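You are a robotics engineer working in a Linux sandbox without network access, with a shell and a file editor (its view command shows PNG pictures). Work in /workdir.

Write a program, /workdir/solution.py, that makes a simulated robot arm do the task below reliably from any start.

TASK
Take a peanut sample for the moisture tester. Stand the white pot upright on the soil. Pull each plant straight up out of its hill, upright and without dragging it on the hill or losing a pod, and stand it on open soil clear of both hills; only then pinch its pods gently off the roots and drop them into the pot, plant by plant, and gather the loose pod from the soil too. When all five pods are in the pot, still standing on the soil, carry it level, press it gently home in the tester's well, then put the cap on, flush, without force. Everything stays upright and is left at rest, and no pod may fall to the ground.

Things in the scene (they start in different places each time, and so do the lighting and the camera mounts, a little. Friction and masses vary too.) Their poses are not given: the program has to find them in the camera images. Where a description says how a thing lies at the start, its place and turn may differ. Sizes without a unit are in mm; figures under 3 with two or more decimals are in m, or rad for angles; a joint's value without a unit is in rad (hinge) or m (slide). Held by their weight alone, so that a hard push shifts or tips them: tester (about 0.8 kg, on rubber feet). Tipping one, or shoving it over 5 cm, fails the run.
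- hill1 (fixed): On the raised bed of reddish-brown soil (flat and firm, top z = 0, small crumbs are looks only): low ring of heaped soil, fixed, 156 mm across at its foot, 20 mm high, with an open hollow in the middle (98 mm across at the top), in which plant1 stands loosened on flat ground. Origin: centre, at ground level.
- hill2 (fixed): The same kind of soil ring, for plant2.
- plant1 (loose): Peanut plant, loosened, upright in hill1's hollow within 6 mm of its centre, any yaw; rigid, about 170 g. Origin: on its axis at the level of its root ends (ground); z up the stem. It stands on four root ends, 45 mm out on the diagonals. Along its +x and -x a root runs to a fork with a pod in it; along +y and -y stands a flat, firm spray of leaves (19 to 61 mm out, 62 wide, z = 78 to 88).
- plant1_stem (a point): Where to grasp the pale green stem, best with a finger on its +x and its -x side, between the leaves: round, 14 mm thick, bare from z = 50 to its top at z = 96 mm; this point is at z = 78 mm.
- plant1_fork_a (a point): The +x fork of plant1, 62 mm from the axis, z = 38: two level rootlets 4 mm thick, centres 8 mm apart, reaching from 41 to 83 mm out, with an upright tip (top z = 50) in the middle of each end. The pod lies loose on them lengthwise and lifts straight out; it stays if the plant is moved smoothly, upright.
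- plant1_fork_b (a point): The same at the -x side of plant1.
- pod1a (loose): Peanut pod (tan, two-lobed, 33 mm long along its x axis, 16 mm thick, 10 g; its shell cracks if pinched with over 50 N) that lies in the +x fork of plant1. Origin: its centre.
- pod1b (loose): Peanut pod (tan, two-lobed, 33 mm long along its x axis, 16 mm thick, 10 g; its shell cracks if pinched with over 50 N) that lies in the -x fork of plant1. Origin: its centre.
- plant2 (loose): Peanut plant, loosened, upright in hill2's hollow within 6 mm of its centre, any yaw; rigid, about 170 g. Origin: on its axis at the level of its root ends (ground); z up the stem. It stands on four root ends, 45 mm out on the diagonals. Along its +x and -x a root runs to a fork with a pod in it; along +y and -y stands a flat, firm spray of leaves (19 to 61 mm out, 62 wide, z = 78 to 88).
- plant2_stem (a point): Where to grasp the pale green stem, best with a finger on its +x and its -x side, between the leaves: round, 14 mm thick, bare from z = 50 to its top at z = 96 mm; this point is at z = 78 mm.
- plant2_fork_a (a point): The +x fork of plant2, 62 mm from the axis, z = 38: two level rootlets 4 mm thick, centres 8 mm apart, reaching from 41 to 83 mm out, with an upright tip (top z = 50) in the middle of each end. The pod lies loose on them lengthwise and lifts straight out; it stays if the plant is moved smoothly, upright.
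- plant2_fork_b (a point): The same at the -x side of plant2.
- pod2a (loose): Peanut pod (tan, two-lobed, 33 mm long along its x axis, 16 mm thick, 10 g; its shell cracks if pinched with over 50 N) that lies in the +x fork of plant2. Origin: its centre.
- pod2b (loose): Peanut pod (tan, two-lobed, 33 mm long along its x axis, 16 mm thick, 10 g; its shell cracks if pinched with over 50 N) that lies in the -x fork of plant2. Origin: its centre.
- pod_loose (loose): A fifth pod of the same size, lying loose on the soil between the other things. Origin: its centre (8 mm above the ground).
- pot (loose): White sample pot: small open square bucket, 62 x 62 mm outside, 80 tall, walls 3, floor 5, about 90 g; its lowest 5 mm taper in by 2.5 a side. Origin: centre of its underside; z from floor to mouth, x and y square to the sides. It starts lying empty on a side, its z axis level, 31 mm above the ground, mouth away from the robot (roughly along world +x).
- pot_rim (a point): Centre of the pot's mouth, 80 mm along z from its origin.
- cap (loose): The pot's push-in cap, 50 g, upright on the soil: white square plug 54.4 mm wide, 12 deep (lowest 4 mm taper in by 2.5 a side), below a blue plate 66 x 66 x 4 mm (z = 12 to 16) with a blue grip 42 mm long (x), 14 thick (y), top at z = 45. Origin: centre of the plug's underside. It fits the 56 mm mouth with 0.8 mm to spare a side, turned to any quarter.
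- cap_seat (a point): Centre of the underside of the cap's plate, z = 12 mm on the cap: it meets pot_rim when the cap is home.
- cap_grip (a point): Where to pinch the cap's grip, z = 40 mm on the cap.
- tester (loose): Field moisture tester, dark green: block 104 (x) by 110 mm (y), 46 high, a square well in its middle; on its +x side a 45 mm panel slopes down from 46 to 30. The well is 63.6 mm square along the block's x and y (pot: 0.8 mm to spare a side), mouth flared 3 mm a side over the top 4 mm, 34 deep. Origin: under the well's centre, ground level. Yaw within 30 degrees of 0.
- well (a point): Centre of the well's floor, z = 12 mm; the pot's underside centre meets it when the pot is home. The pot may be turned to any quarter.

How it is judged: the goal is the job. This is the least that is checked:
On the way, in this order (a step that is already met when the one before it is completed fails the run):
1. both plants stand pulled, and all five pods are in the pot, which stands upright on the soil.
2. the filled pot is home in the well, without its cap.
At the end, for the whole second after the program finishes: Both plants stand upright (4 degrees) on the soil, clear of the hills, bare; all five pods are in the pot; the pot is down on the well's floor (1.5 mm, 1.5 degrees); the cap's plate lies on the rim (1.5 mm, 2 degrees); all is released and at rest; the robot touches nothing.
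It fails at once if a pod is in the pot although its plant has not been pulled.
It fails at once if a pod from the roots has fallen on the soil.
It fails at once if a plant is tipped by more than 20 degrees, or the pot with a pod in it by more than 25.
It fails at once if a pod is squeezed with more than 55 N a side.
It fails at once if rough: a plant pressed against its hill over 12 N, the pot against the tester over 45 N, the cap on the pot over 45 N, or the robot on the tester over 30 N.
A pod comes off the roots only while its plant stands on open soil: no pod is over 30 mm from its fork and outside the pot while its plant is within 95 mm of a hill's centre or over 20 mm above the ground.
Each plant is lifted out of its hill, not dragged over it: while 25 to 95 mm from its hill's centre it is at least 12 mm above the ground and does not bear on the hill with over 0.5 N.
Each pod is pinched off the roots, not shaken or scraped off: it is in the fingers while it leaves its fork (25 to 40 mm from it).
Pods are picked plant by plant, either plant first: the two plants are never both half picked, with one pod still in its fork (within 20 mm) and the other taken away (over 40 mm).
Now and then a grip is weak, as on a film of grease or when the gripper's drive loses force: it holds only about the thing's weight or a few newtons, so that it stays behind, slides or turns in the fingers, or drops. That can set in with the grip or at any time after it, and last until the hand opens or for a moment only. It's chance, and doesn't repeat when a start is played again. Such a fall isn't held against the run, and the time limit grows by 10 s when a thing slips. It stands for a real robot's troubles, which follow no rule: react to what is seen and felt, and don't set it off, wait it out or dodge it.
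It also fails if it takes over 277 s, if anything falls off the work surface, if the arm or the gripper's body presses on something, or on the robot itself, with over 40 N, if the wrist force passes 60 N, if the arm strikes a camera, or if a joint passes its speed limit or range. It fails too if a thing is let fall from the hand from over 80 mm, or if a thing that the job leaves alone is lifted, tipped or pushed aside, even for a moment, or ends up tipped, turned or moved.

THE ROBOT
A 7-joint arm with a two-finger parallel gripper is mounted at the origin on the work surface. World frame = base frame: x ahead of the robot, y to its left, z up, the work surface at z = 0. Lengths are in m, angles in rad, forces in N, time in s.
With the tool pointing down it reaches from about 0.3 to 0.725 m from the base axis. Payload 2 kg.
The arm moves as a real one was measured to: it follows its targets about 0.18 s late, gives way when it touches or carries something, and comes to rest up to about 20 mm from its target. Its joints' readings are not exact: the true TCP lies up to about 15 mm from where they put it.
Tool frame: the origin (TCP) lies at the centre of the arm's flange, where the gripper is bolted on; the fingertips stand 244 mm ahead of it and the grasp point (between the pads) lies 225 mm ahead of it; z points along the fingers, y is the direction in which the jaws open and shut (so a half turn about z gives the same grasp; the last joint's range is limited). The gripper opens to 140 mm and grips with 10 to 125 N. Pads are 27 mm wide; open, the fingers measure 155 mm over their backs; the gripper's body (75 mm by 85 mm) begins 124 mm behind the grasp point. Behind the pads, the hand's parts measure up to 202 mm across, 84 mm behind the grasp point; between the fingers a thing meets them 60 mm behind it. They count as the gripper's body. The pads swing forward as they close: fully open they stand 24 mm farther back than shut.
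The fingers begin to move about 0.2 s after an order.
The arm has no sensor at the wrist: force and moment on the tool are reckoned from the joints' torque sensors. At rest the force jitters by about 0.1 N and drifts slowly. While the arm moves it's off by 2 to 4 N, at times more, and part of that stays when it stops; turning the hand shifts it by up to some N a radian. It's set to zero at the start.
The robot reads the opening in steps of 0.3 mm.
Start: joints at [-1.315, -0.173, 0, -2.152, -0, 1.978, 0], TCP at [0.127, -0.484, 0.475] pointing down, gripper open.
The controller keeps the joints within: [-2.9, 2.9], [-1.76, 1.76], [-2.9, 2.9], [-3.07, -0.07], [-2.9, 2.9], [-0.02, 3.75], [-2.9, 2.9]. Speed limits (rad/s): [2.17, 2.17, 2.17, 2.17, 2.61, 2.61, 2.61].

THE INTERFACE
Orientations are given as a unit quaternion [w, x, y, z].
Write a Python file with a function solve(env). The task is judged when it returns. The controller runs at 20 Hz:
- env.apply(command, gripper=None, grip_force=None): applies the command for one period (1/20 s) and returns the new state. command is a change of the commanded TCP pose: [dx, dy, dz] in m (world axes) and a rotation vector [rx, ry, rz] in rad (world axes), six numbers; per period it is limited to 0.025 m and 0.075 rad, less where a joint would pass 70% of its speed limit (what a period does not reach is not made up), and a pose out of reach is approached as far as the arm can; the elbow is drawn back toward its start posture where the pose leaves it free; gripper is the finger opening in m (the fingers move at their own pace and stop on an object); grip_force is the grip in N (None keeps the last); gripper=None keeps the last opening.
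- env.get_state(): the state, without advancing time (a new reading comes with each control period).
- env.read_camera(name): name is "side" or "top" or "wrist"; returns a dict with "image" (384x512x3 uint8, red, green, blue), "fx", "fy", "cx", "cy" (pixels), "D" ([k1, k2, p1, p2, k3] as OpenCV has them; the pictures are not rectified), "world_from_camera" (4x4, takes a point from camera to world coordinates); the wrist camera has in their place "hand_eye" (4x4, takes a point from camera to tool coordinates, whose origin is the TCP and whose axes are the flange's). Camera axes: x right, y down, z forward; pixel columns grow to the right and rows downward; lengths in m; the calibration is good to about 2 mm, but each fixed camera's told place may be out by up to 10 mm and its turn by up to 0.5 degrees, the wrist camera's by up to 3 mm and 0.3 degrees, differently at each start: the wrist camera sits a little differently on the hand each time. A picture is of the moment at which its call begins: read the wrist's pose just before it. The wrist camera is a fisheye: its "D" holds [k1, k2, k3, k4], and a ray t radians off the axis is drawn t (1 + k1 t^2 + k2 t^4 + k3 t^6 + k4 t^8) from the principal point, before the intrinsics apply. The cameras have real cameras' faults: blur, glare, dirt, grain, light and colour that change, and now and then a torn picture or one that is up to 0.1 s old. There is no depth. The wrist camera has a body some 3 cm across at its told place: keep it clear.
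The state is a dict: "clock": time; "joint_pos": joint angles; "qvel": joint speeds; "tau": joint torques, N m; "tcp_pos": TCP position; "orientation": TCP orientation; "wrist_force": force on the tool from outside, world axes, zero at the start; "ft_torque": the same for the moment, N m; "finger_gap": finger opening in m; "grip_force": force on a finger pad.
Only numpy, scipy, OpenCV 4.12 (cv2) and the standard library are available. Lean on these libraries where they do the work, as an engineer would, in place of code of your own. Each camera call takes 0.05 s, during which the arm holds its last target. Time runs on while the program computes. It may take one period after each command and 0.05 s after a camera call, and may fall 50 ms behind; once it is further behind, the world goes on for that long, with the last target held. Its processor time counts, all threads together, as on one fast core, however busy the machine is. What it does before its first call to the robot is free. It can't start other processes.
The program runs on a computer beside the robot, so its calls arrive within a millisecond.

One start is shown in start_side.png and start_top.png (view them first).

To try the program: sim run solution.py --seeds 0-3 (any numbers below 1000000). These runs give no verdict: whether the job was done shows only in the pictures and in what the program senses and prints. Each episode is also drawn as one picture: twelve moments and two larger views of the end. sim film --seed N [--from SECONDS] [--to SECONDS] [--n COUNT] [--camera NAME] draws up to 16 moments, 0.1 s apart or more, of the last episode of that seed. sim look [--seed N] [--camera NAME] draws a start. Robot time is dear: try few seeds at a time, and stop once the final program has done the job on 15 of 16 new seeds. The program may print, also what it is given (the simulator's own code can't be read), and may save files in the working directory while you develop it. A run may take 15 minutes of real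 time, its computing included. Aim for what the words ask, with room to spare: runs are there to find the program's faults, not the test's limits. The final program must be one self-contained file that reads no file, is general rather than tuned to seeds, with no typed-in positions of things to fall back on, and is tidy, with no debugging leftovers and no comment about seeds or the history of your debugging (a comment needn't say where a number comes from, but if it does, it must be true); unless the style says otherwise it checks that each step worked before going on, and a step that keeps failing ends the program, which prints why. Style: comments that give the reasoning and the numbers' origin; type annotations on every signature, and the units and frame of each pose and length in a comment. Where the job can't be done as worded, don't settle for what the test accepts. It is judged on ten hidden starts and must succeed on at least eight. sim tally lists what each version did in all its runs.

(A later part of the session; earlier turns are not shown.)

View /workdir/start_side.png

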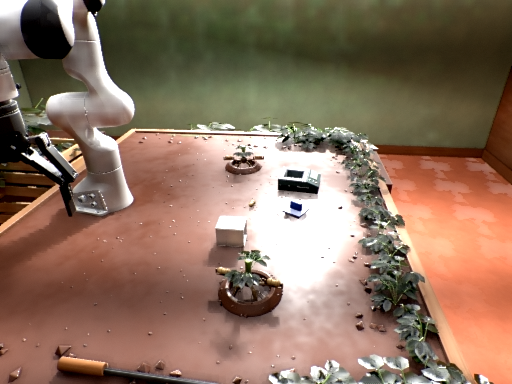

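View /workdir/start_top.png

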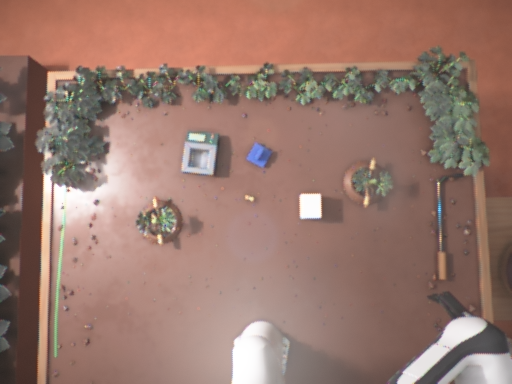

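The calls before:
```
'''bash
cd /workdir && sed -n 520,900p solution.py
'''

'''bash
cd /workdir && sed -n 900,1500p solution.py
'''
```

```text
    points: Array  # m, the edges' middles in the thing's frame
    normals: Array  # their outward directions in the picture
    levels: Array  # px, normal . pixel of the line found
    weights: Array  # 0 to 1, how clear each is
    seen: Array  # whether each is in sight
    bright: Array  # 1 where the inside is the brighter side, -1 where it is the darker

    def errors(self, view: View, place: Array, swell: float) -> Array:
        """How far (px) the edges are off with the thing at a world pose, if bright areas swell (px)."""
        return (view.project(transform(place, self.points)) * self.normals).sum(1) + swell * self.bright - self.levels


@dataclass
class Fit:
    place: Array  # world pose
    quality: float  # 0 to 1, the share of the edges in sight that lie on a clear step


def merit(fit: Fit) -> float:
    return fit.quality


def contrast(steps: Array, colours: Array) -> Array:
    """Size of each colour step of the kind that its edge should show."""
    return np.where(colours.any(1), np.maximum(np.einsum("nmc,mc->nm", steps, colours), 0),
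                    norm(steps @ OPPONENT.T, axis=2))


def clarity(size: Array, half: float = 2.0) -> Array:
    """A contrast squashed to 0..1 (0.5 at half), so that many faint edges outvote a few strong ones."""
    return size / (size + half)


def lay_out(view: View, shape: Shape, place: Array, count: int) -> tuple[Array, Array, Array, Array]:
    """count points on each edge (m, thing's frame), their pixels, the edges' normals and colours."""
    edges = shape(transform(inv(place), view.camera[:3, 3]))
    shares = (np.arange(count)[:, None] + 0.5) / count
    points = edges[:, None, :3] + shares * (edges[:, None, 3:6] - edges[:, None, :3])
    pixels = view.project(transform(place, points))
    along = pixels[:, -1] - pixels[:, 0]
    normals = np.c_[-along[:, 1], along[:, 0]] / np.maximum(norm(along, axis=1, keepdims=True), 1e-6)
    return points, pixels, normals.astype(np.float32), edges[:, 6:].astype(np.float32)


def scan(views: Sequence[View], shape: Shape, place: Array, shifts: Array, blur: float, half: float = 2.0) -> Array:
    """Score (0 to 1) of a shape at a world pose moved by each of the shifts (m, world)."""
    total = np.zeros(len(shifts))
    for view in views:
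        points, _, normals, colours = lay_out(view, shape, place, 2)
        to_pixels = view.matrix @ view.camera[:3, :3].T
        rays = ((transform(place, points) - view.camera[:3, 3]) @ to_pixels.T).astype(np.float32)
        rays = rays + (shifts @ to_pixels.T).astype(np.float32)[:, None, None]
        total += clarity(contrast(view.steps(rays[..., :2] / rays[..., 2:], normals, blur), colours), half).mean(1)
    return total / len(views)


def spread(reach: float, step: float) -> Array:
    """Evenly spaced values, 0 among them, that cover -reach to reach."""
    count = np.ceil(reach / step)
    return np.arange(-count, count + 1) * step


def search(views: Sequence[View], shape: Shape, starts: Iterable[Array], reach: float,
           step: float = 0.0025, blur: float = 2.0) -> list[Fit]:
    """The best level shift within reach (m) for each world pose in starts, best first."""
    shifts = np.stack(np.meshgrid(spread(reach, step), spread(reach, step), 0.0), -1).reshape(-1, 3)
    fits = []
    for start in starts:
        scores = scan(views, shape, start, shifts, blur)
        fits.append(Fit(nudged(start, shifts[scores.argmax()]), float(scores.max())))
    return sorted(fits, key=merit, reverse=True)


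def turns(place: Array, reach: float, step: float = 0.07) -> list[Array]:
    """A world pose turned about the vertical, within reach (rad)."""
    return [nudged(place, turn=Z * angle) for angle in spread(reach, step)]


def match(view: View, shape: Shape, place: Array, reach: float) -> Marks:
    """Find each edge within reach (px) of where a world pose puts it, preferring the nearer steps."""
    points, pixels, normals, colours = lay_out(view, shape, place, 5)
    offsets = spread(reach, 0.5)
    steps = view.steps(pixels + offsets[:, None, None, None] * normals[:, None], normals, 1.0)
    profile = contrast(steps, colours)
    peaks = profile[1:-1] * ((profile[1:-1] > profile[:-2]) & (profile[1:-1] >= profile[2:]))
    best, each = np.argmax(peaks * np.exp(-(offsets[1:-1, None] / reach) ** 2), 0), np.arange(len(points))
    before, top, after = (profile[best + i, each] for i in range(3))
    vertex = offsets[best + 1] + 0.25 * (before - after) / np.minimum(before - 2 * top + after, -1e-6)
    seen = cv2.remap(view.valid, pixels.astype(np.float32), None, cv2.INTER_NEAREST).all(1)
    weights = clarity(peaks[best, each]) * seen
    levels = (pixels.mean(1) * normals).sum(1) + np.where(weights > 0, vertex, 0)
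    return Marks(points.mean(1), normals, levels, weights, seen, np.tanh(steps[best + 1, each].mean(1) / 4))


def refine(views: Sequence[View], shape: Shape, start: Array, doubt: Vector) -> Fit:
    """Fit a shape near a world pose; doubt is that pose's spread in shift (m) and turn (rad)."""
    def placed(x: Array) -> Array:
        return nudged(start, *np.split(x[:6] * doubt, 2))

    def errors(x: Array) -> Array:
        place = placed(x)
        return np.concatenate([mark.errors(view, place, x[6] * SWELL) for view, mark in zip(views, marks)])

    x = np.zeros(7)  # the pose's change and the swell, each in units of its doubt
    for reach in (4.0, 3.0, 2.5):
        marks = [match(view, shape, placed(x), reach) for view in views]
        weights = np.concatenate([mark.weights for mark in marks])
        # Over a few px the errors are linear in the pose, which keeps the robust fit quick.
        base = errors(x)
        slope = np.array([(errors(x + 1e-3 * axis) - base) / 1e-3 for axis in np.eye(7)]).T
        system = np.vstack([slope * np.sqrt(weights)[:, None], np.eye(7)])
        rest = np.r_[(base - slope @ x) * np.sqrt(weights), np.zeros(7)]
        x = least_squares(lambda v: system @ v + rest, x, lambda v: system.copy(), loss="cauchy",
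                          f_scale=reach / 4, max_nfev=10).x
    in_sight = max(sum(mark.seen.sum() for mark in marks), 0.7 * len(weights))
    return Fit(placed(x), float((weights * np.exp(-0.5 * errors(x) ** 2)).sum() / in_sight))


def locate(views: Sequence[View], shape: Shape, starts: Iterable[Array], reach: float,
           height: float = 0.0, lean: float = 0.0, step: float = 0.0025) -> Fit:
    """Search round world poses and refine the best; height (m) and lean (rad) are their doubts."""
    return max((refine(views, shape, fit.place, (0.005, 0.005, height, lean, lean, 0.1))
                for fit in search(views, shape, starts, reach, step)[:3]), key=merit)


def traced(view: View, shape: Shape, place: Array) -> Shape:
    """The edges of a shape that are clear in a view, moved to exactly where they appear in it."""
    to_camera = inv(view.camera) @ place
    edges, marks = shape(inv(to_camera)[:3, 3]), match(view, shape, place, 3.5)
    metres = -marks.errors(view, place, 0.0) * transform(to_camera, marks.points)[:, 2] / view.matrix[0, 0]
    edges[:, :6] += np.tile(marks.normals * metres[:, None] @ to_camera[:2, :3], 2)
    return lambda eye: edges[marks.weights >= 0.6 * marks.weights.max()]


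def peaks(score: Array, count: int, spacing: int) -> list[Array]:
    """Pixels of a map's highest peaks, at least spacing (px) apart."""
    score, found = score.copy(), []
    for _ in range(count):
        at = cv2.minMaxLoc(score)[3]
        found.append(np.array(at, float))
        cv2.circle(score, at, spacing, -1e9, -1)
    return found


def intrinsics(shot: dict[str, Any]) -> Array:
    return np.array([[shot["fx"], 0, shot["cx"]], [0, shot["fy"], shot["cy"]], [0, 0, 1]])


class Eyes:
    """The cameras."""

    def __init__(self, arm: Arm) -> None:
        self.arm = arm
        shot = arm.env.read_camera("wrist")
        self.mount = shot["hand_eye"]  # the wrist camera's pose in the tool frame
        self.maps = cv2.fisheye.initUndistortRectifyMap(
            intrinsics(shot), shot["D"], np.eye(3), WRIST_MATRIX, WRIST_SIZE, cv2.CV_32FC1)
        drawn = cv2.remap(np.ones(shot["image"].shape[:2], np.uint8), *self.maps, cv2.INTER_NEAREST)
        self.field = cv2.erode(drawn, np.ones((9, 9), np.uint8), borderValue=0)
        self.field[405:] = 0  # the gripper's body

    def top(self) -> View:
        shots = [self.arm.env.read_camera("top") for _ in range(5)]
        image = np.median([shot["image"] for shot in shots], axis=0).astype(np.float32)
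        matrix = intrinsics(shots[0])
        return View(cv2.undistort(image, matrix, shots[0]["D"]), matrix, shots[0]["world_from_camera"],
                    np.ones(image.shape[:2], np.uint8))

    def wrist(self, still: bool = True) -> View:
        """A wrist view; at rest, the median of three pictures, which drops a torn one and some grain."""
        joints = self.arm.env.get_state()["joint_pos"]
        image = self.arm.env.read_camera("wrist")["image"]
        if still:
            joints = self.arm.env.get_state()["joint_pos"]
            second, third = (self.arm.env.read_camera("wrist")["image"] for _ in range(2))
            image = cv2.max(cv2.min(image, second), cv2.min(cv2.max(image, second), third))
        self.arm.state = self.arm.env.get_state()
        smooth = cv2.medianBlur(image, 3)
        image = cv2.LUT(np.where(cv2.absdiff(image, smooth) > 25, smooth, image), HIGHLIGHTS)  # without dead pixels
        tool = kinematics(joints + self.arm.offsets)[0]
        view = View(cv2.remap(image, *self.maps, cv2.INTER_LINEAR, borderMode=cv2.BORDER_REPLICATE),
                    WRIST_MATRIX, tool @ self.mount, self.field.copy(), joints)
        for part in finger_parts(self.arm.gap):
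            view.hide(transform(tool, part))
        return view

    def relay(self, views: Iterable[View]) -> None:
        """Give wrist views the camera poses of the present calibration."""
        for view in views:
            view.camera = kinematics(view.joints + self.arm.offsets)[0] @ self.mount

    def find_mount(self, views: Sequence[View]) -> None:
        """Shift the camera's mount until the open pads are drawn where they are seen."""
        in_tool = [View(view.image, view.matrix, self.mount, self.field) for view in views]
        start = search(in_tool, pads_shape, [np.eye(4)], 0.005, step=0.001)[0].place
        pads = refine(in_tool, pads_shape, start, (0.003, 0.003, 0.002, 0, 0, 0))
        self.mount = inv(pads.place) @ self.mount

    def calibrate(self, sightings: Sequence[tuple[View, Thing, Marks]]) -> None:
        """Bundle adjustment of the joints' offsets, the camera's turn and the places of things on the soil."""
        things = list(dict.fromkeys(thing for _, thing, _ in sightings))
        views = list({id(view): view for view, _, _ in sightings}.values())
        starts = [upright(thing.place) for thing in things]
        mount = self.mount
        # Doubts: 15 mm at the TCP is some 0.012 rad in a joint; the mount turns by up to 0.3 degrees;
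        # each thing has a shift (m), a turn (rad) and a swell (px).
        doubts = np.r_[[0.012] * 7, [0.002] * 3, [0.05, 0.05, 0.2, SWELL] * len(things)]

        def errors(x: Array) -> Array:
            self.arm.offsets, turn, each = np.split(x * doubts, [7, 10])
            # The camera turns about the grasp point, which keeps the pads where they were seen.
            self.mount = nudged(HAND, turn=turn) @ inv(HAND) @ mount
            self.relay(views)
            for thing, start, (dx, dy, yaw, _) in zip(things, starts, each.reshape(-1, 4)):
                thing.place = nudged(start, (dx, dy, 0), Z * yaw)
            off = np.concatenate([marks.errors(view, thing.place, each[4 * things.index(thing) + 3])
                                  * np.sqrt(marks.weights) for view, thing, marks in sightings])
            return np.r_[off / (1 + (off / 0.7) ** 2) ** 0.25, x]  # stray edges count only linearly

        errors(least_squares(errors, np.zeros(len(doubts)), ftol=1e-3, max_nfev=12).x)
        self.arm.goal = self.arm.hand()


# --------------------------------------------------------------------------------------- the scene

@dataclass(eq=False)
class Thing:
    name: str
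    shape: Shape | None
    # Blocks that enclose it, in its frame (m): middle x, half x, half y, radius added all round,
    # bottom, top.  One can see under a block, but not reach under it.
    blocks: Sequence[tuple[float, float, float, float, float, float]]
    place: Array  # world pose
    lost: bool = False  # whether it may have moved since its pose was known
    fork: tuple[Thing, int] | None = None  # for a pod on the roots: its plant, and which of the FORKS

    def corners(self) -> list[Array]:
        """World corners (m) of each block."""
        return [transform(upright(self.place), np.vstack([rectangle(hx + r, hy + r, z) for z in ends]) + x * X)
                for x, hx, hy, r, *ends in self.blocks]


HILL_BLOCKS = ((0, 0, 0, 0.084, 0, 0.02),)  # 6 mm wider, as its plant stands in for its centre
PLANT_BLOCKS = ((0, 0.031, 0.063, 0.002, 0.076, 0.096), (0, 0.077, 0, 0.008, 0.035, 0.056),
                (0, 0.032, 0.032, 0.002, 0, 0.04))  # leaves, forks, roots
POT_BLOCKS = ((0, 0.031, 0.031, 0, 0, 0.08),)
LYING_POT_BLOCKS = ((0, 0.04, 0.031, 0, 0, 0.062),)
CAP_BLOCKS = ((0, 0.033, 0.033, 0, 0, 0.016), (0, 0.021, 0.007, 0, 0, 0.045))
TESTER_BLOCKS = ((0.0225, 0.0745, 0.055, 0, 0, 0.046),)
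POD_BLOCKS = ((0, 0.0085, 0, 0.008, 0, 0.016),)
# Lowest outer points (m, plant frame) of a plant's root ends, forks and leaves.
PLANT_POINTS = np.vstack([rectangle(0.035, 0.035, 0), rectangle(0.085, 0.008, 0.034), rectangle(0.06, 0.008, 0.034),
                          rectangle(0.031, 0.062, 0.076), rectangle(0, 0.062, 0.076)])


def clearance(points: Array, things: Iterable[Thing]) -> Array:
    """Distance (m) from each world point to the nearest thing; negative inside one."""
    least = np.full(points.shape[:-1], np.inf)
    for thing in things:
        local = transform(inv(upright(thing.place)), points)
        for x, half_x, half_y, radius, _, top in thing.blocks:
            out = np.abs(local[..., :2] - (x, 0)) - (half_x, half_y)
            beside = norm(np.maximum(out, 0), axis=-1) + np.minimum(out.max(-1), 0) - radius
            above = local[..., 2] - top
            least = np.minimum(least, np.where(above > 0, np.hypot(np.maximum(beside, 0), above), beside))
    return least


def hand_room(hand: Array, gap: float, things: Iterable[Thing]) -> float:
    """Least distance (m) from the fingers to the things, on the last 60 mm of the way to a world hand pose."""
    points = transform(hand @ inv(HAND), np.vstack(finger_parts(gap)))
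    return float(clearance(points - np.linspace(0, 0.06, 4)[:, None, None] * hand[:3, 2], things).min())


def open_soil(nearest: float) -> Array:
    """World points (m) on the bed where the arm works well, from nearest (m) to the base outward."""
    x, y = np.meshgrid(np.arange(0.2, 0.64, 0.02), np.arange(-0.46, 0.47, 0.02))
    keep = (np.hypot(x, y) >= nearest) & (np.hypot(x, y) <= 0.62)
    return np.c_[x[keep], y[keep], np.zeros(keep.sum())]


def rough_layout(view: View) -> dict[str, Array]:
    """World poses, good to some 20 mm, of the large things in the top view (3.4 mm a px)."""
    rows, columns = view.valid.shape
    world = view.ground(np.stack(np.meshgrid(np.arange(float(columns)), np.arange(rows)), -1), 0.04)[..., :2]
    # Things lie within the arm's reach; beyond it the bed is lined with other plants and tools.
    free = ((np.abs(norm(world, axis=2) - 0.515) < 0.245) & (np.abs(world[..., 0] - 0.48) < 0.26)
            & (np.abs(world[..., 1]) < 0.57)).astype(np.float32)
    # Colours are taken against the soil round about, which cancels glare and tint.
    local = cv2.GaussianBlur(view.image, (0, 0), 0.8) - cv2.medianBlur(view.image.astype(np.uint8), 71)
    red, green, blue = cv2.split(local)

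    def under(pixel: Array, z: float) -> Array:
        return pose(view.ground(pixel, z) * (1, 1, 0))

    def claim(name: str, place: Array, radius: float, middle: Vector = (0, 0, 0)) -> None:
        found[name] = place
        free[norm(world - transform(place, np.array(middle))[:2], axis=2) < radius] = 0

    found: dict[str, Array] = {}
    claim("cap", under(peaks(cv2.blur(blue - (red + green) / 2, (15, 15)) * free, 1, 1)[0], 0.02), 0.06)
    testers = [search([view], tester_shape, turns(under(pixel, 0.046), 0.55, 0.11), 0.04, 0.005, 1.0)[0]
               for pixel in peaks(cv2.blur(green - red, (33, 33)) * free, 4, 30)]
    claim("tester", max(testers, key=merit).place, 0.09, 0.02 * X)
    solid_white = cv2.erode(cv2.blur(blue + green, (3, 3)), np.ones((11, 11)))
    claim("pot", under(peaks(cv2.blur(solid_white, (7, 7)) * free, 1, 1)[0], 0.062), 0.065)
    leafy = norm(local - cv2.GaussianBlur(local, (0, 0), 2.5), axis=2) + np.abs(green - red) / 2
    for name, pixel in zip(("plant 1", "plant 2"), peaks(cv2.GaussianBlur(leafy * free, (0, 0), 9) * free, 2, 36)):
        found[name] = under(pixel, 0.06)
    return found


def find_pod(views: Sequence[View], things: Sequence[Thing]) -> Fit:
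    """The likeliest pod on the soil in some wrist views, outside the known things."""
    cell = 0.002  # m a px of a map of the bed, with columns along world y and rows along x
    to_world = np.array([[0, cell, 0.16], [cell, 0, -0.53], [0, 0, 0.008], [0, 0, 1]])
    size, hulls = (530, 290), [hull for thing in things if thing.shape for hull in thing.corners()]
    views = [View(view.image, view.matrix, view.camera, view.valid.copy()) for view in views]
    total, count = np.zeros(size[::-1], np.float32), np.zeros(size[::-1], np.float32)
    for view in views:
        for hull in hulls:
            view.hide(hull)
        warp = partial(cv2.warpPerspective, M=view.matrix @ inv(view.camera)[:3] @ to_world, dsize=size,
                       flags=cv2.INTER_LINEAR | cv2.WARP_INVERSE_MAP)
        tan, valid = warp(view.image @ np.float32(TAN)), warp(view.valid.astype(np.float32))
        near, far = (cv2.GaussianBlur(tan * valid, (0, 0), blur) / (cv2.GaussianBlur(valid, (0, 0), blur) + 1e-6)
                     for blur in (2.5, 7))
        total += (near - far) * valid
        count += valid
    fits = []
    score = total / (count + 0.5)
    for hill in things:
        if hill.blocks is HILL_BLOCKS:  # a hill's sunlit crest looks like a row of pods, and none can lie on its sides
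            cv2.circle(score, np.round((hill.place[1::-1, 3] - to_world[1::-1, 2]) / cell).astype(int), 31, 0, 18)
    for pixel in peaks(score, 4, 12):
        place = pose((to_world @ np.r_[pixel, 1])[:3])
        showing = sorted((view for view in views if shows(view, place)), key=lambda view: apart(view.camera, place))
        if showing:
            fits.append(locate(showing[:2], pod_shape, turns(place, np.pi / 2, 0.26), 0.007))
    return max(fits, key=merit, default=Fit(views[0].camera, 0.0))


def shows(view: View, place: Array) -> bool:
    """Whether a world pose's origin is in sight."""
    return bool(cv2.remap(view.valid, view.project(place[:3, 3]).astype(np.float32)[None, None], None,
                          cv2.INTER_NEAREST)[0, 0])


# ----------------------------------------------------------------------------------------- the job

TRAVEL = 0.13  # m, world z of the hand: the fingertips and a pod clear the 96 mm stems by 15 mm
SURVEY = 0.22  # m, world z of the hand for wide views
SURE = 0.4  # a fit this good is trusted from one view
FAIR = 0.25  # a fit below this is no better than a fit to clutter
POD_SURE = 0.52  # a pod's outline is so plain that crumbs and roots fit it to 0.45
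TRIES = 4
WELL_FLOOR, TESTER_TOP, POT_HEIGHT, PLUG_DEPTH = 0.012, 0.046, 0.08, 0.012  # m


@dataclass
class Grip:
    """How a thing is held."""
    hands: Sequence[Array]  # hand poses that would do, in the thing's frame
    gap: float  # m, the opening as read with the thing gripped: 1 to 2.5 mm under its width
    opening: float  # m, on the way in and out
    force: float  # N
    weight: float  # N


def quarters(z: float, which: Iterable[int] = range(4)) -> list[Array]:
    """Hand poses pointing down at height z (m) on a thing's axis, at some quarter turns, in its frame."""
    return [down(Z * z, k * np.pi / 2) for k in which]


STEM_GRIP = Grip(quarters(0.078, (1, 3)), 0.0115, 0.04, 50.0, 1.7)
# The fingertips, 19 mm past the grasp point, end 8 mm below a pod's centre in a fork and 5.5 mm
# below it on the soil; 15 N is far below what cracks a shell and far above what 10 g needs.
FORK_GRIP = Grip(quarters(0.011, (0, 2)), 0.0142, 0.034, 15.0, 0.1)
# A pod that has fallen close to something can be taken by one lobe, or askew.
SOIL_GRIP = Grip([pose(X * along, skew) @ hand for along in (0, 0.008, -0.008) for skew in (0, 0.4, -0.4)
                  for hand in quarters(0.0135, (0, 2))], 0.0142, 0.036, 15.0, 0.1)
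```

```text
                  for hand in quarters(0.0135, (0, 2))], 0.0142, 0.036, 15.0, 0.1)
# The fingertips end at z = 46 mm on the pot, 12 mm above the tester when the pot is home.
POT_GRIP = Grip(quarters(0.062), 0.0607, 0.084, 40.0, 1.4)
LYING_GRIP = Grip(quarters(0.044, (0, 2)), 0.061, 0.08, 40.0, 0.9)
CAP_GRIP = Grip(quarters(0.04, (0, 2)), 0.012, 0.036, 40.0, 0.5)


class Slid(Setback):
    """The thing is still between the fingers, but lower down."""


@dataclass
class Load:
    """What the hand holds."""
    thing: Thing
    grip: Grip
    place: Array  # the thing's pose in the hand frame
    outline: Shape | None = None  # its edges as the camera saw them before it was lifted


class Job:
    def __init__(self, env: Any) -> None:
        self.arm = Arm(env)
        self.eyes = Eyes(self.arm)
        rough = rough_layout(self.eyes.top())
        self.pot = Thing("pot", lying_pot_shape, LYING_POT_BLOCKS, rough["pot"])
        self.cap = Thing("cap", turned_cap_shape, CAP_BLOCKS, rough["cap"])
        self.tester = Thing("tester", tester_shape, TESTER_BLOCKS, rough["tester"])
        self.plants = [Thing(name, plant_shape, PLANT_BLOCKS, rough[name]) for name in ("plant 1", "plant 2")]
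        self.hills: list[Thing] = []
        self.things = [self.cap, self.tester, self.pot, *self.plants]  # all that can be in the way
        self.load: Load | None = None

    def run(self) -> None:
        loose = self.survey()
        self.attempt("stand the pot up", self.stand_pot)
        # The plant far out to one side has the fewest places to go, so it is first; the loose pod
        # then goes, which frees the middle of the bed for the other.
        near, far = sorted(self.plants, key=lambda plant: apart(plant.place, self.pot.place))
        self.harvest(far)
        self.attempt("gather the loose pod", partial(self.gather, loose))
        self.harvest(near)
        self.attempt("put the pot in the tester", self.load_tester)
        self.attempt("put the cap on", self.put_cap_on)

    def harvest(self, plant: Thing) -> None:
        self.attempt(f"pull {plant.name}", partial(self.pull, plant))
        for fork in (0, 1):
            pod = Thing("pod", pod_shape, POD_BLOCKS, plant.place @ FORKS[fork], fork=(plant, fork))
            self.attempt(f"pick pod {fork + 1} of {plant.name}", partial(self.gather, pod))
            plant.shape = partial(plant_shape, picked=fork + 1)

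    def attempt(self, what: str, step: Callable[[], None]) -> None:
        """Try a step until it works; after a setback, empty the hand first."""
        for _ in range(TRIES):
            try:
                step()
            except Setback as setback:
                self.report(f"setback: {setback}")
                self.empty_hand()
            else:
                self.report(f"done: {what}")
                return
        raise Failure(f"could not {what} in {TRIES} tries")

    def report(self, news: str) -> None:
        print(f"{self.arm.state['clock']:.1f} s: {news}")

    def others(self, *left_out: Thing) -> list[Thing]:
        return [thing for thing in self.things if thing not in left_out]

    def effort(self, hand: Array) -> float:
        """Cost (rad) of turning the wrist to a world hand pose, dearer near the last joint's stops."""
        now, then = (wrap(yaw_of(frame) - bearing(frame)) for frame in (self.arm.goal, hand))
        return abs(then - now) + 0.3 * abs(then) + 5 * max(0.0, abs(then) - 2.2)

    # ------------------------------------------------------------------------------------ looking

    def look_from(self, hand: Array) -> View:
        """A wrist view from a world hand pose, with the empty fingers opened out of the way."""
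        self.arm.opening = WIDE
        self.arm.move(hand)
        self.arm.settle(0.004)
        return self.eyes.wrist()

    def look_over(self, place: Array, z: float, turn: float = 0.0, aside: float = 0.0) -> View:
        """A view of a world pose from a hand at height z (m), turned (rad) and moved aside (m)."""
        side = bearing(place)
        # Going on past the thing keeps it clear of the fingers in the picture.
        spot = transform(pose(yaw=side), np.array([norm(place[:2, 3]) + 0.02 + 0.25 * abs(aside), aside, 0]))
        spot *= np.clip(norm(spot), 0.36, 0.64) / norm(spot)
        return self.look_from(down(spot + z * Z, side + turn))

    def look_round(self, place: Array, aside: float = 0.06) -> list[View]:
        """Two views of a world pose from some way (m) to either side of it."""
        return [self.look_over(place, 0.19, aside=way) for way in (-aside, aside)]

    def measure(self, thing: Thing, view: View, shapes: Sequence[Shape], turn: float = 0.07, reach: float = 0.01,
                **options: float) -> list[View]:
        """Update a thing's pose, within a turn (rad) and reach (m), and return the views used.

        If the fit is poor, search wider; then look from other sides, as glare moves with the camera.
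        """
        def fit(some: Sequence[View], turn: float, reach: float) -> Fit:
            return max((locate(some, shape, turns(thing.place, turn), reach, **options) for shape in shapes), key=merit)

        views, wider = [view], (max(turn, 0.5), max(reach, 0.02))
        found = fit(views, turn, reach)
        if found.quality < SURE and wider != (turn, reach):
            found = max(found, fit(views, *wider), key=merit)
        for side in (1.4, -1.4):
            if found.quality < SURE:
                views.append(self.look_over(thing.place, 0.15, side))
                found = max(found, fit(views[-1:], *wider), fit(views, *wider), key=merit)
        self.accept(thing, found)
        return views

    @staticmethod
    def accept(thing: Thing, found: Fit) -> None:
        thing.lost = found.quality < FAIR
        if thing.lost:
            raise Setback(f"the {thing.name} is not to be seen where it should be")
        thing.place = found.place

    def aim(self, thing: Thing, hand: Array) -> None:
        """Measure a thing from above a world hand pose, where the arm's last errors are the same."""
        view = self.look_from(down((*hand[:2, 3], max(TRAVEL, hand[2, 3] + 0.055)), yaw_of(hand)))
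        # A level thing's height is known better than the picture tells it.
        propped = tilt_of(thing.place) > 0
        self.measure(thing, view, [thing.shape], height=0.001 * propped, lean=0.03 * propped)

    def find_again(self, thing: Thing, levels: Sequence[float], reach: float, step: float) -> None:
        """Find a dropped thing within reach (m), in steps (m): level at one of some heights (m), or propped."""
        views = self.look_round(thing.place)
        starts = [start for z in levels for start in turns(upright(thing.place, z), np.pi / 2, 30 * step)]
        level = locate(views, thing.shape, starts, reach, step=step)
        # Propped on a hill or a rim it leans some 0.25 rad, about a foot 40 mm from its axis.
        leans = [nudged(level.place, 0.01 * Z, 0.25 * np.array([np.cos(way), np.sin(way), 0]))
                 for way in np.arange(8) * np.pi / 4]
        propped = locate(views, thing.shape, [level.place] + [start for lean in leans for start in turns(lean, 0.1, 0.1)],
                         0.024, height=0.008, lean=0.15, step=0.003)
        self.accept(thing, propped if propped.quality > 1.2 * level.quality else level)

    def survey(self) -> Thing:
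        """Sweep over the things, calibrate on them, and return the loose pod."""
        own = {thing: self.look_over(thing.place, SURVEY)
               for thing in sorted(self.things, key=lambda thing: bearing(thing.place))}
        # Low, turned views tell a tilt of the hand from a shift of the things.
        views = [*own.values(), self.look_over(self.cap.place, TRAVEL, 0.8), self.look_over(self.pot.place, TRAVEL)]
        self.eyes.find_mount(views[::2])
        self.eyes.relay(views)

        sightings, shift = [], np.zeros(3)
        for thing in self.things:
            # The cap comes first and cannot be mistaken; its shift corrects the top camera for the rest.
            start = thing.place = nudged(thing.place, shift)
            self.measure(thing, own[thing], [thing.shape], {self.tester: 0.2, self.pot: 1.1}.get(thing, np.pi / 2),
                         0.045 if thing is self.cap else 0.039, height=0.008,
                         step=0.003 if thing in self.plants else 0.004)
            if thing is self.cap:
                shift = (thing.place - start)[:3, 3] * (1, 1, 0)
            for view in views:
                if shows(view, thing.place) and apart(view.camera, thing.place) < 0.3:
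                    seen = locate([view], thing.shape, [thing.place], 0.012, height=0.008)
                    if seen.quality > SURE:
                        sightings.append((view, thing, match(view, thing.shape, seen.place, 2.5)))
        if len(sightings) < 4:
            raise Failure("too few clear views to calibrate the arm")
        self.eyes.calibrate(sightings)
        self.eyes.relay(views)
        for thing in self.things:
            thing.place = locate([own[thing]], thing.shape, [upright(thing.place)], 0.01).place

        self.hills = [Thing("hill", None, HILL_BLOCKS, plant.place) for plant in self.plants]
        self.things += self.hills
        found = find_pod(views, self.things)
        self.things.append(Thing("loose pod", pod_shape, POD_BLOCKS, found.place, lost=found.quality < POD_SURE))
        return self.things[-1]

    # ----------------------------------------------------------------------------------- handling

    def blocked(self) -> Callable[[], None]:
        """A watch that ends a move when the hand runs onto something; the force is up to 4 N off."""
        zero = self.arm.lift

        def watch() -> None:
            if self.arm.lift - zero > 10:
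                raise Setback("the hand met something on its way down")
        return watch

    def choose(self, thing: Thing, grip: Grip, obstacles: Sequence[Thing]) -> Array:
        """The hand pose (thing's frame) with room for the fingers, and then the plainest and handiest."""
        def cost(local: Array) -> float:
            hand = thing.place @ local
            odd = abs(local[0, 3]) / 0.008 + abs(np.sin(2 * yaw_of(local)))
            return 0.001 * self.effort(hand) + 0.003 * odd - min(hand_room(hand, grip.opening, obstacles), 0.01)

        for local in sorted(grip.hands, key=cost):
            if reachable(thing.place @ local):
                return local
        raise Failure(f"the {thing.name} is out of reach")

    def take(self, thing: Thing, grip: Grip) -> None:
        """Choose a grasp, look, and grasp."""
        local = self.choose(thing, grip, self.others(thing))
        self.aim(thing, thing.place @ local)
        self.grasp(thing, local, grip)

    def grasp(self, thing: Thing, local: Array, grip: Grip) -> None:
        """Come in along the fingers to a hand pose (thing's frame) and close on the thing."""
        hand = thing.place @ local
        self.arm.opening = grip.opening
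        self.arm.move(backed_off(hand, TRAVEL - 0.005))
        self.arm.settle(0.002)
        self.arm.wait(max(0.0, self.arm.gap - grip.opening - 0.03) / FINGER_SPEED)
        watch = self.blocked()
        self.arm.move(hand, 0.11, watch=watch)
        self.arm.settle(watch=watch)
        self.arm.close(grip.gap, grip.force)
        if self.arm.gap > grip.gap - 0.002 and self.arm.state["grip_force"] < 0.5 * grip.force:
            self.report(f"the grip on the {thing.name} is weak; taking hold again")
            self.arm.release(grip.opening)
            self.arm.close(grip.gap, grip.force)
        # 2 mm tells a pod from the bare rootlets under it.
        if not -0.002 < self.arm.gap - grip.gap < 0.006:
            thing.lost = True
            raise Setback(f"the fingers closed to {self.arm.gap * 1000:.0f} mm on the {thing.name}")
        held = inv(self.arm.hand()) @ thing.place
        held[1, 3] = inv(local)[1, 3]  # the jaws have centred it
        self.load, self.arm.weight = Load(thing, grip, held), grip.weight

    def let_go(self, opening: float) -> None:
        """Open to an opening (m) and draw back along the fingers to the travelling height."""
        self.load = None
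        self.arm.release(opening)
        self.arm.move(backed_off(self.arm.goal, TRAVEL), 0.2)

    def feel(self) -> None:
        """Keep track of the thing in the hand, and raise a setback if the fingers have shut without it."""
        load = self.load
        if self.arm.gap < load.grip.gap - 0.004:
            self.load, load.thing.lost = None, True
            raise Setback(f"the {load.thing.name} slipped out of the fingers")
        load.thing.place = self.arm.hand() @ load.place

    def view_load(self, still: bool) -> View:
        """A wrist view with the camera's pose given in the hand frame."""
        view = self.eyes.wrist(still)
        view.camera = inv(HAND) @ self.eyes.mount
        return view

    def see_slide(self) -> None:
        """Raise Slid if the camera sees the thing lower in the fingers.

        In recorded pictures the best slide scored at most 1.05 times no slide when the thing was held
        fast, and 1.2 times or more when it was 12 mm lower.  A second picture rules out a torn one.
        """
        load = self.load
        slides = np.arange(0, 0.042, 0.002)[:, None] * Z
        for _ in range(2):
            scores = scan([self.view_load(False)], load.outline, load.place, slides, blur=1.0, half=20.0)
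            best = int(scores.argmax())
            if best < 3 or scores[best] < 1.2 * scores[:2].max():
                return
        load.place = nudged(load.place, slides[best])
        raise Slid(f"the {load.thing.name} slid {slides[best, 2] * 1000:.0f} mm in the fingers")

    def carry(self, place: Array, speed: float) -> None:
        """Bring the thing in the hand to a world pose, looking at it every 0.3 s."""
        looked = self.arm.state["clock"]

        def watch() -> None:
            nonlocal looked
            self.feel()
            if self.arm.state["clock"] > looked + 0.24:
                self.see_slide()
                looked = self.arm.state["clock"]

        self.arm.move(place @ inv(self.load.place), speed, 0.9, watch)
        self.arm.settle(0.003, self.feel)
        self.see_slide()

    def carry_over(self, place: Array, speed: float) -> None:
        """Lift the thing in the hand straight up to a world pose's height, then carry it there.

        A slide during the lift is a setback, as the thing can be put back.  Further on there may be
        nowhere to put it, so it is lifted again and carried on, for as long as the fingers have it.
        """
        load = self.load
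        load.outline = load.outline or traced(self.view_load(True), load.thing.shape, load.place)
        self.carry(upright(load.thing.place, place[2, 3]), min(speed, 0.1))
        legs = [place]
        for _ in range(2 * TRIES):
            try:
                for leg in legs:
< truncated lines 296-327 >
...ers(thing)) < 0.045:
                    height = 0.112 if thing is self.cap else 0.062
                    self.carry_over(pose(self.spot_near(thing) + height * Z, yaw_of(thing.place)), 0.15)
                self.set_down(0.025)
                return
            except Setback as setback:
                self.report(f"setback: {setback}")
                self.arm.halt()
        self.let_go(min(self.arm.gap + 0.02, WIDE))

    # ------------------------------------------------------------------------------------ the pot

    def find_pot(self, levels: Sequence[float], reach: float) -> None:
        """Find the pot within reach (m) of where it was, lying or standing at one of some heights (m)."""
        last = self.pot.place
        near = pose(last[:3, 3] * (1, 1, 0), np.arctan2(-last[0, 1], last[1, 1]))  # its y axis stays level
        views = self.look_round(near)
        starts = [start for z in levels for start in turns(at_height(near, z), np.pi / 4, 0.12)]
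        standing = locate(views, pot_shape, starts, reach, step=0.005)
        lying = locate(views, lying_pot_shape, turns(near, np.pi / 2, 0.12), reach, step=0.005)
        # End for end it differs only by its taper, and it seldom tumbles so far.
        reverse = locate(views, lying_pot_shape, [nudged(lying.place, turn=np.pi * Z)], 0.006)
        best = max(standing, reverse if reverse.quality > 1.15 * lying.quality else lying, key=merit)
        self.accept(self.pot, best)
        self.pot.shape, self.pot.blocks = ((pot_shape, POT_BLOCKS) if best is standing
                                           else (lying_pot_shape, LYING_POT_BLOCKS))

    def plan_standing(self) -> tuple[Array, Array] | None:
        """A slanted hand pose on the lying pot (its frame) and a world pose to stand it at, if any.

        The hand turns a quarter with the pot, so it starts leaning one way and ends leaning the other.
        """
        others = self.others(self.pot)
        spots = open_soil(0.4)
        spots = spots[clearance(spots, others) > 0.085]
        # The filled pot is the worst thing to drop, so its way to the tester should be short and
        # open; and the soil round the hills is wanted for the plants.
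        ways = spots + np.linspace(0, 1, 12)[:, None, None] * (self.tester.place[:3, 3] - spots)
        cost = (norm(spots - self.tester.place[:3, 3], axis=1)
                + 0.35 * sum(norm(spots - hill.place[:3, 3], axis=1) for hill in self.hills)
                + 5 * np.maximum(0.06 - clearance(ways, self.others(self.pot, self.tester)).min(0), 0)
                + 2 * np.maximum(0.17 - clearance(spots, self.hills), 0))

        def fits(hand: Array, room: float) -> bool:
            return (hand_room(hand, LYING_GRIP.opening, others) > room and reachable(hand)
                    and reachable(backed_off(hand, TRAVEL)))

        for lean in (0.78, 0.62):
            local = down((0.002, 0, 0.033), 0, lean)  # the pads' corners stay 10 mm off the soil
            if fits(self.pot.place @ local, 0.01):
                for spot in spots[np.argsort(cost)[:40]]:
                    for turn in (0, 0.5, -0.5, 1.0, -1.0):
                        place = pose(spot, np.arctan2(spot[1], spot[0]) + turn)
                        if fits(place @ inv(LYING) @ local, 0.02):
                            return local, place
        return None

    def staging(self) -> Array:
        """A world pose on open soil where the lying pot, mouth outward, is easy to turn."""
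        others = self.others(self.pot)
        spots = open_soil(0.39)
        spots = spots[norm(spots, axis=1) < 0.45]
        behind = spots * (1 + 0.07 / norm(spots, axis=1, keepdims=True))  # under the leaning hand
        room = np.minimum(clearance(spots, others), clearance(behind, others) + 0.02)
        spot = spots[np.argmax(np.minimum(room, 0.11) - 0.05 * norm(spots - self.pot.place[:3, 3], axis=1))]
        return pose(spot, np.arctan2(spot[1], spot[0]))

    def swing_pot(self, end: Array) -> None:
        """Bring the empty pot to just above a world hand pose, as low as will clear the other things."""
        points = np.vstack([transform(self.load.place @ LYING, POT_CORNERS),
                            transform(inv(HAND), np.vstack(finger_parts(self.arm.gap)))])
        for z in (0.075, 0.1, 0.13, 0.165):
            way = arc_between(at_height(self.arm.goal, z), at_height(end, z), np.linspace(0, 1, 30))
            if clearance(np.array([transform(hand, points) for hand in way]), self.others(self.pot)).min() > 0.02:
                break
        for hand, speed in ((way[0], 0.15), (way[-1], 0.3), (nudged(end, 0.015 * Z), 0.15)):
            self.arm.move(hand, speed, 1.0, self.feel)
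        self.arm.settle(0.003, self.feel)

    def stand_pot(self) -> None:
        if self.pot.lost:
            self.find_pot([0.0], 0.12)
        if self.pot.shape is pot_shape:
            return
        plan = self.plan_standing()
        if plan is None:
            # Too far out or hemmed in for the slanted grasp: first move it with a grasp from above.
            self.take(self.pot, LYING_GRIP)
            self.swing_pot(self.staging() @ inv(self.load.place))
            self.set_down()
            plan = self.plan_standing()
        if plan is None:
            raise Setback("there is no room to turn the pot")
        local, place = plan
        self.aim(self.pot, self.pot.place @ local)
        self.grasp(self.pot, local, LYING_GRIP)
        self.swing_pot(place @ inv(self.load.place @ LYING))
        self.load.place = self.load.place @ LYING
        self.set_down(0.015)
        # It may have turned in the fingers unnoticed, and be lying again.
        view = self.look_from(at_height(min((self.pot.place @ local for local in POT_GRIP.hands), key=self.effort), TRAVEL))
        found = locate([view], pot_shape, turns(self.pot.place, 0.07), 0.012)
        if found.quality > SURE:
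            self.pot.place, self.pot.shape, self.pot.blocks = found.place, pot_shape, POT_BLOCKS
        else:
            self.find_pot([0.0], 0.06)
        if self.pot.shape is not pot_shape:
            raise Setback("the pot is not standing")

    # --------------------------------------------------------------------------- plants and pods

    def plan_plant(self, plant: Thing, heights: Sequence[float]) -> Array:
        """A world pose above open soil for a plant, at the lowest of some heights (m) with a clear way."""
        others = self.others(plant)
        spots = open_soil(0.37)
        spots = spots[clearance(spots, others) > 0.105]  # its forks reach 85 mm
        lane = np.linspace(self.pot.place[:3, 3], self.tester.place[:3, 3], 8)
        cost = (norm(spots - plant.place[:3, 3], axis=1) + 0.3 * norm(spots - self.pot.place[:3, 3], axis=1)
                + 3 * np.maximum(0.15 - norm(spots[:, None] - lane, axis=2).min(1), 0)
                + 3 * np.maximum(0.13 - clearance(spots, [self.pot]), 0))
        start = down(plant.place[:3, 3], yaw_of(plant.place))
        tall = [thing for thing in others if thing.shape is not pod_shape]
        for height in heights:
            for spot in spots[np.argsort(cost)[:120]]:
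                way = arc_between(start, down(spot, yaw_of(start)), np.linspace(0.1, 1, 16))
                points = np.array([transform(upright(at, height), PLANT_POINTS) for at in way])
                if clearance(points, tall).min() > 0.012:
                    return pose(spot + Z * height, yaw_of(start))
        raise Failure(f"there is no open soil for {plant.name}")

    def move_plant(self, plant: Thing, heights: Sequence[float]) -> None:
        place = self.plan_plant(plant, heights)
        self.take(plant, STEM_GRIP)
        self.carry_over(place, 0.11)
        self.set_down()

    def pull(self, plant: Thing) -> None:
        """Stand a plant on open soil.  At 38 mm it clears a hill by 18, and a slip only sets it on its feet."""
        if plant.lost:
            self.find_again(plant, [0.0], 0.04, 0.003)
        if tilt_of(plant.place) > 0 or clearance(plant.place[:3, 3], self.hills) < 0.09:
            self.move_plant(plant, (0.038, 0.062, 0.112))

    def aim_in_fork(self, pod: Thing) -> Array | None:
        """Measure a pod in its fork and return the hand pose for it (its frame); None if it is gone."""
        plant, fork = pod.fork
        expected = Thing(pod.name, pod.shape, pod.blocks, plant.place @ FORKS[fork])
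        local = self.choose(expected, FORK_GRIP, self.others(plant))
        views = self.measure(plant, self.look_from(at_height(expected.place @ local, TRAVEL)),
                             [partial(plant_shape, picked=picked) for picked in (fork, fork + 1)])
        # The fork fixes the pod's line, but leaves it 2.5 mm of play lengthwise.
        along = [plant.place @ pose(X * play) @ FORKS[fork] for play in (-0.0025, 0, 0.0025)]
        found = max((refine(views, pod_shape, start, (0.001, 0.001, 0, 0, 0, 0.01)) for start in along), key=merit)
        if found.quality < (SURE if pod.lost else FAIR):
            # After a slip it may lie askew on the rootlets.
            found = locate(views, pod_shape, turns(along[1], 0.8, 0.2), 0.012, height=0.003)
            if found.quality < SURE:
                return None
        pod.place, pod.lost = found.place, False
        return local

    def pinch_in_fork(self, pod: Thing) -> bool:
        """Grasp a pod in its fork; False if it is seen or felt to be gone."""
        local = self.aim_in_fork(pod) if apart(pod.place, pod.fork[0].place) < 0.14 else None
        if local is None:
            return False
        try:
            self.grasp(pod, local, FORK_GRIP)
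        except Setback:
            if self.arm.gap > FORK_GRIP.gap:
                raise
            self.let_go(FORK_GRIP.opening)
        return self.load is not None

    def seek(self, pod: Thing) -> bool:
        """Find a pod on the soil: where it fell, under a plant there, then all along the bed.

        False means that it was lost right over the pot and is not round it, so it fell in.
        """
        views = self.look_round(pod.place, 0.15)  # slanted, to see under leaves and forks
        found = find_pod(views, self.others(pod))
        if found.quality < POD_SURE:
            views.append(self.look_over(pod.place, SURVEY, 1.4))
            found = find_pod(views, self.others(pod))
        if found.quality < POD_SURE and apart(pod.place, self.pot.place) < 0.045:
            return False
        for plant in self.plants:
            if found.quality < POD_SURE and apart(pod.place, plant.place) < 0.12:
                self.shift_plant(plant, pod)
                views = self.look_round(pod.place)
                found = find_pod(views, self.others(pod))
        for side in (-0.6, 0.0, 0.6):
            if found.quality < POD_SURE:
                views.append(self.look_over(pose(yaw=side) @ pose(0.54 * X), SURVEY + 0.05))
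                found = find_pod(views, self.others(pod))
        if found.quality < POD_SURE:
            raise Setback(f"the {pod.name} is nowhere on the soil")
        pod.place, pod.lost = found.place, False
        return True

    def gather(self, pod: Thing) -> None:
        """Take a pod from its fork or from the soil and put it in the pot."""
        for plant in self.plants:
            if plant.lost:
                self.find_again(plant, [0.0], 0.04, 0.003)
        if self.pot.lost:
            self.find_pot([0.0], 0.05)
        if pod.fork and not self.pinch_in_fork(pod):
            plant, fork = pod.fork
            plant.shape = partial(plant_shape, picked=fork + 1)
            pod.fork, pod.lost = None, True
            self.things.append(pod)
        if not pod.fork and (not pod.lost or self.seek(pod)):
            self.make_room(pod)
            self.take(pod, SOIL_GRIP)
        if self.load:
            self.arm.move(at_height(self.arm.goal, TRAVEL), 0.12, watch=self.feel)
            self.drop_in_pot()
        self.things = self.others(pod)

    def shift_plant(self, plant: Thing, pod: Thing) -> None:
        """Move a plant well away from a fallen pod; low if it can be, as it is being stripped."""
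        spot = Thing("soil round the pod", None, ((0, 0, 0, 0.04, 0, 0),), pod.place)
        self.things.append(spot)
        try:
            self.move_plant(plant, (0.017, 0.038, 0.062))
        finally:
            self.things.remove(spot)

    def make_room(self, pod: Thing) -> None:
        """Move a plant or the pot aside if a fallen pod lies too close under it for the fingers."""
        hand = pod.place @ self.choose(pod, SOIL_GRIP, self.others(pod))
        for plant in self.plants:
            if min(hand_room(hand, SOIL_GRIP.opening, [plant]), clearance(pod.place[:3, 3], [plant]) - 0.012) < 0:
                self.shift_plant(plant, pod)
        if hand_room(hand, SOIL_GRIP.opening, [self.pot]) < 0:
            self.take(self.pot, POT_GRIP)
            self.carry_over(pose(self.spot_near(self.pot) + 0.025 * Z, yaw_of(self.pot.place)), 0.1)
            self.set_down()

    def drop_in_pot(self) -> None:
        """Let the pod in the hand go with the fingertips 25 mm inside the pot, where they have 7 mm a side."""
        local = min(quarters(0.074), key=lambda local: self.effort(self.pot.place @ local))
        for _ in range(TRIES):
            self.arm.move(at_height(self.pot.place @ local, TRAVEL), 0.4, watch=self.feel)
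            self.arm.settle(0.004, self.feel)
            found = locate([self.eyes.wrist(False)], pot_shape, [self.pot.place], 0.008)
            if found.quality > SURE:
                self.pot.place = found.place
            self.feel()
            try:
                self.arm.move(self.pot.place @ local, 0.11, watch=self.blocked())
            except Setback:
                self.arm.halt()
                self.arm.move(at_height(self.arm.goal, TRAVEL), 0.12, watch=self.feel)
                continue
            # From here on a pod that slips falls into the pot all the same.
            self.let_go(0.026)
            return
        raise Failure("the fingers do not go into the pot")

    # ------------------------------------------------------------------------ the tester and cap

    def seat_for(self, base: Array) -> Array:
        """A world pose for the thing in the hand: that quarter turn of a base pose easiest on the wrist."""
        return min((base @ pose(yaw=k * np.pi / 2) for k in range(4)),
                   key=lambda seat: self.effort(seat @ inv(self.load.place)))

    def insert(self, seat: Array, mouth: float, force: float) -> None:
        """Press the thing in the hand through a mouth at world z (m) to a world pose, with a force (N)."""
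        load = self.load
        # The jaws square it, but where it sits along the pads has to be seen.
        found = refine([self.view_load(True)], load.thing.shape, load.place, (0.002, 0.0005, 0.0005, 0, 0, 0.01))
        if found.quality > SURE:
            load.place = found.place
```

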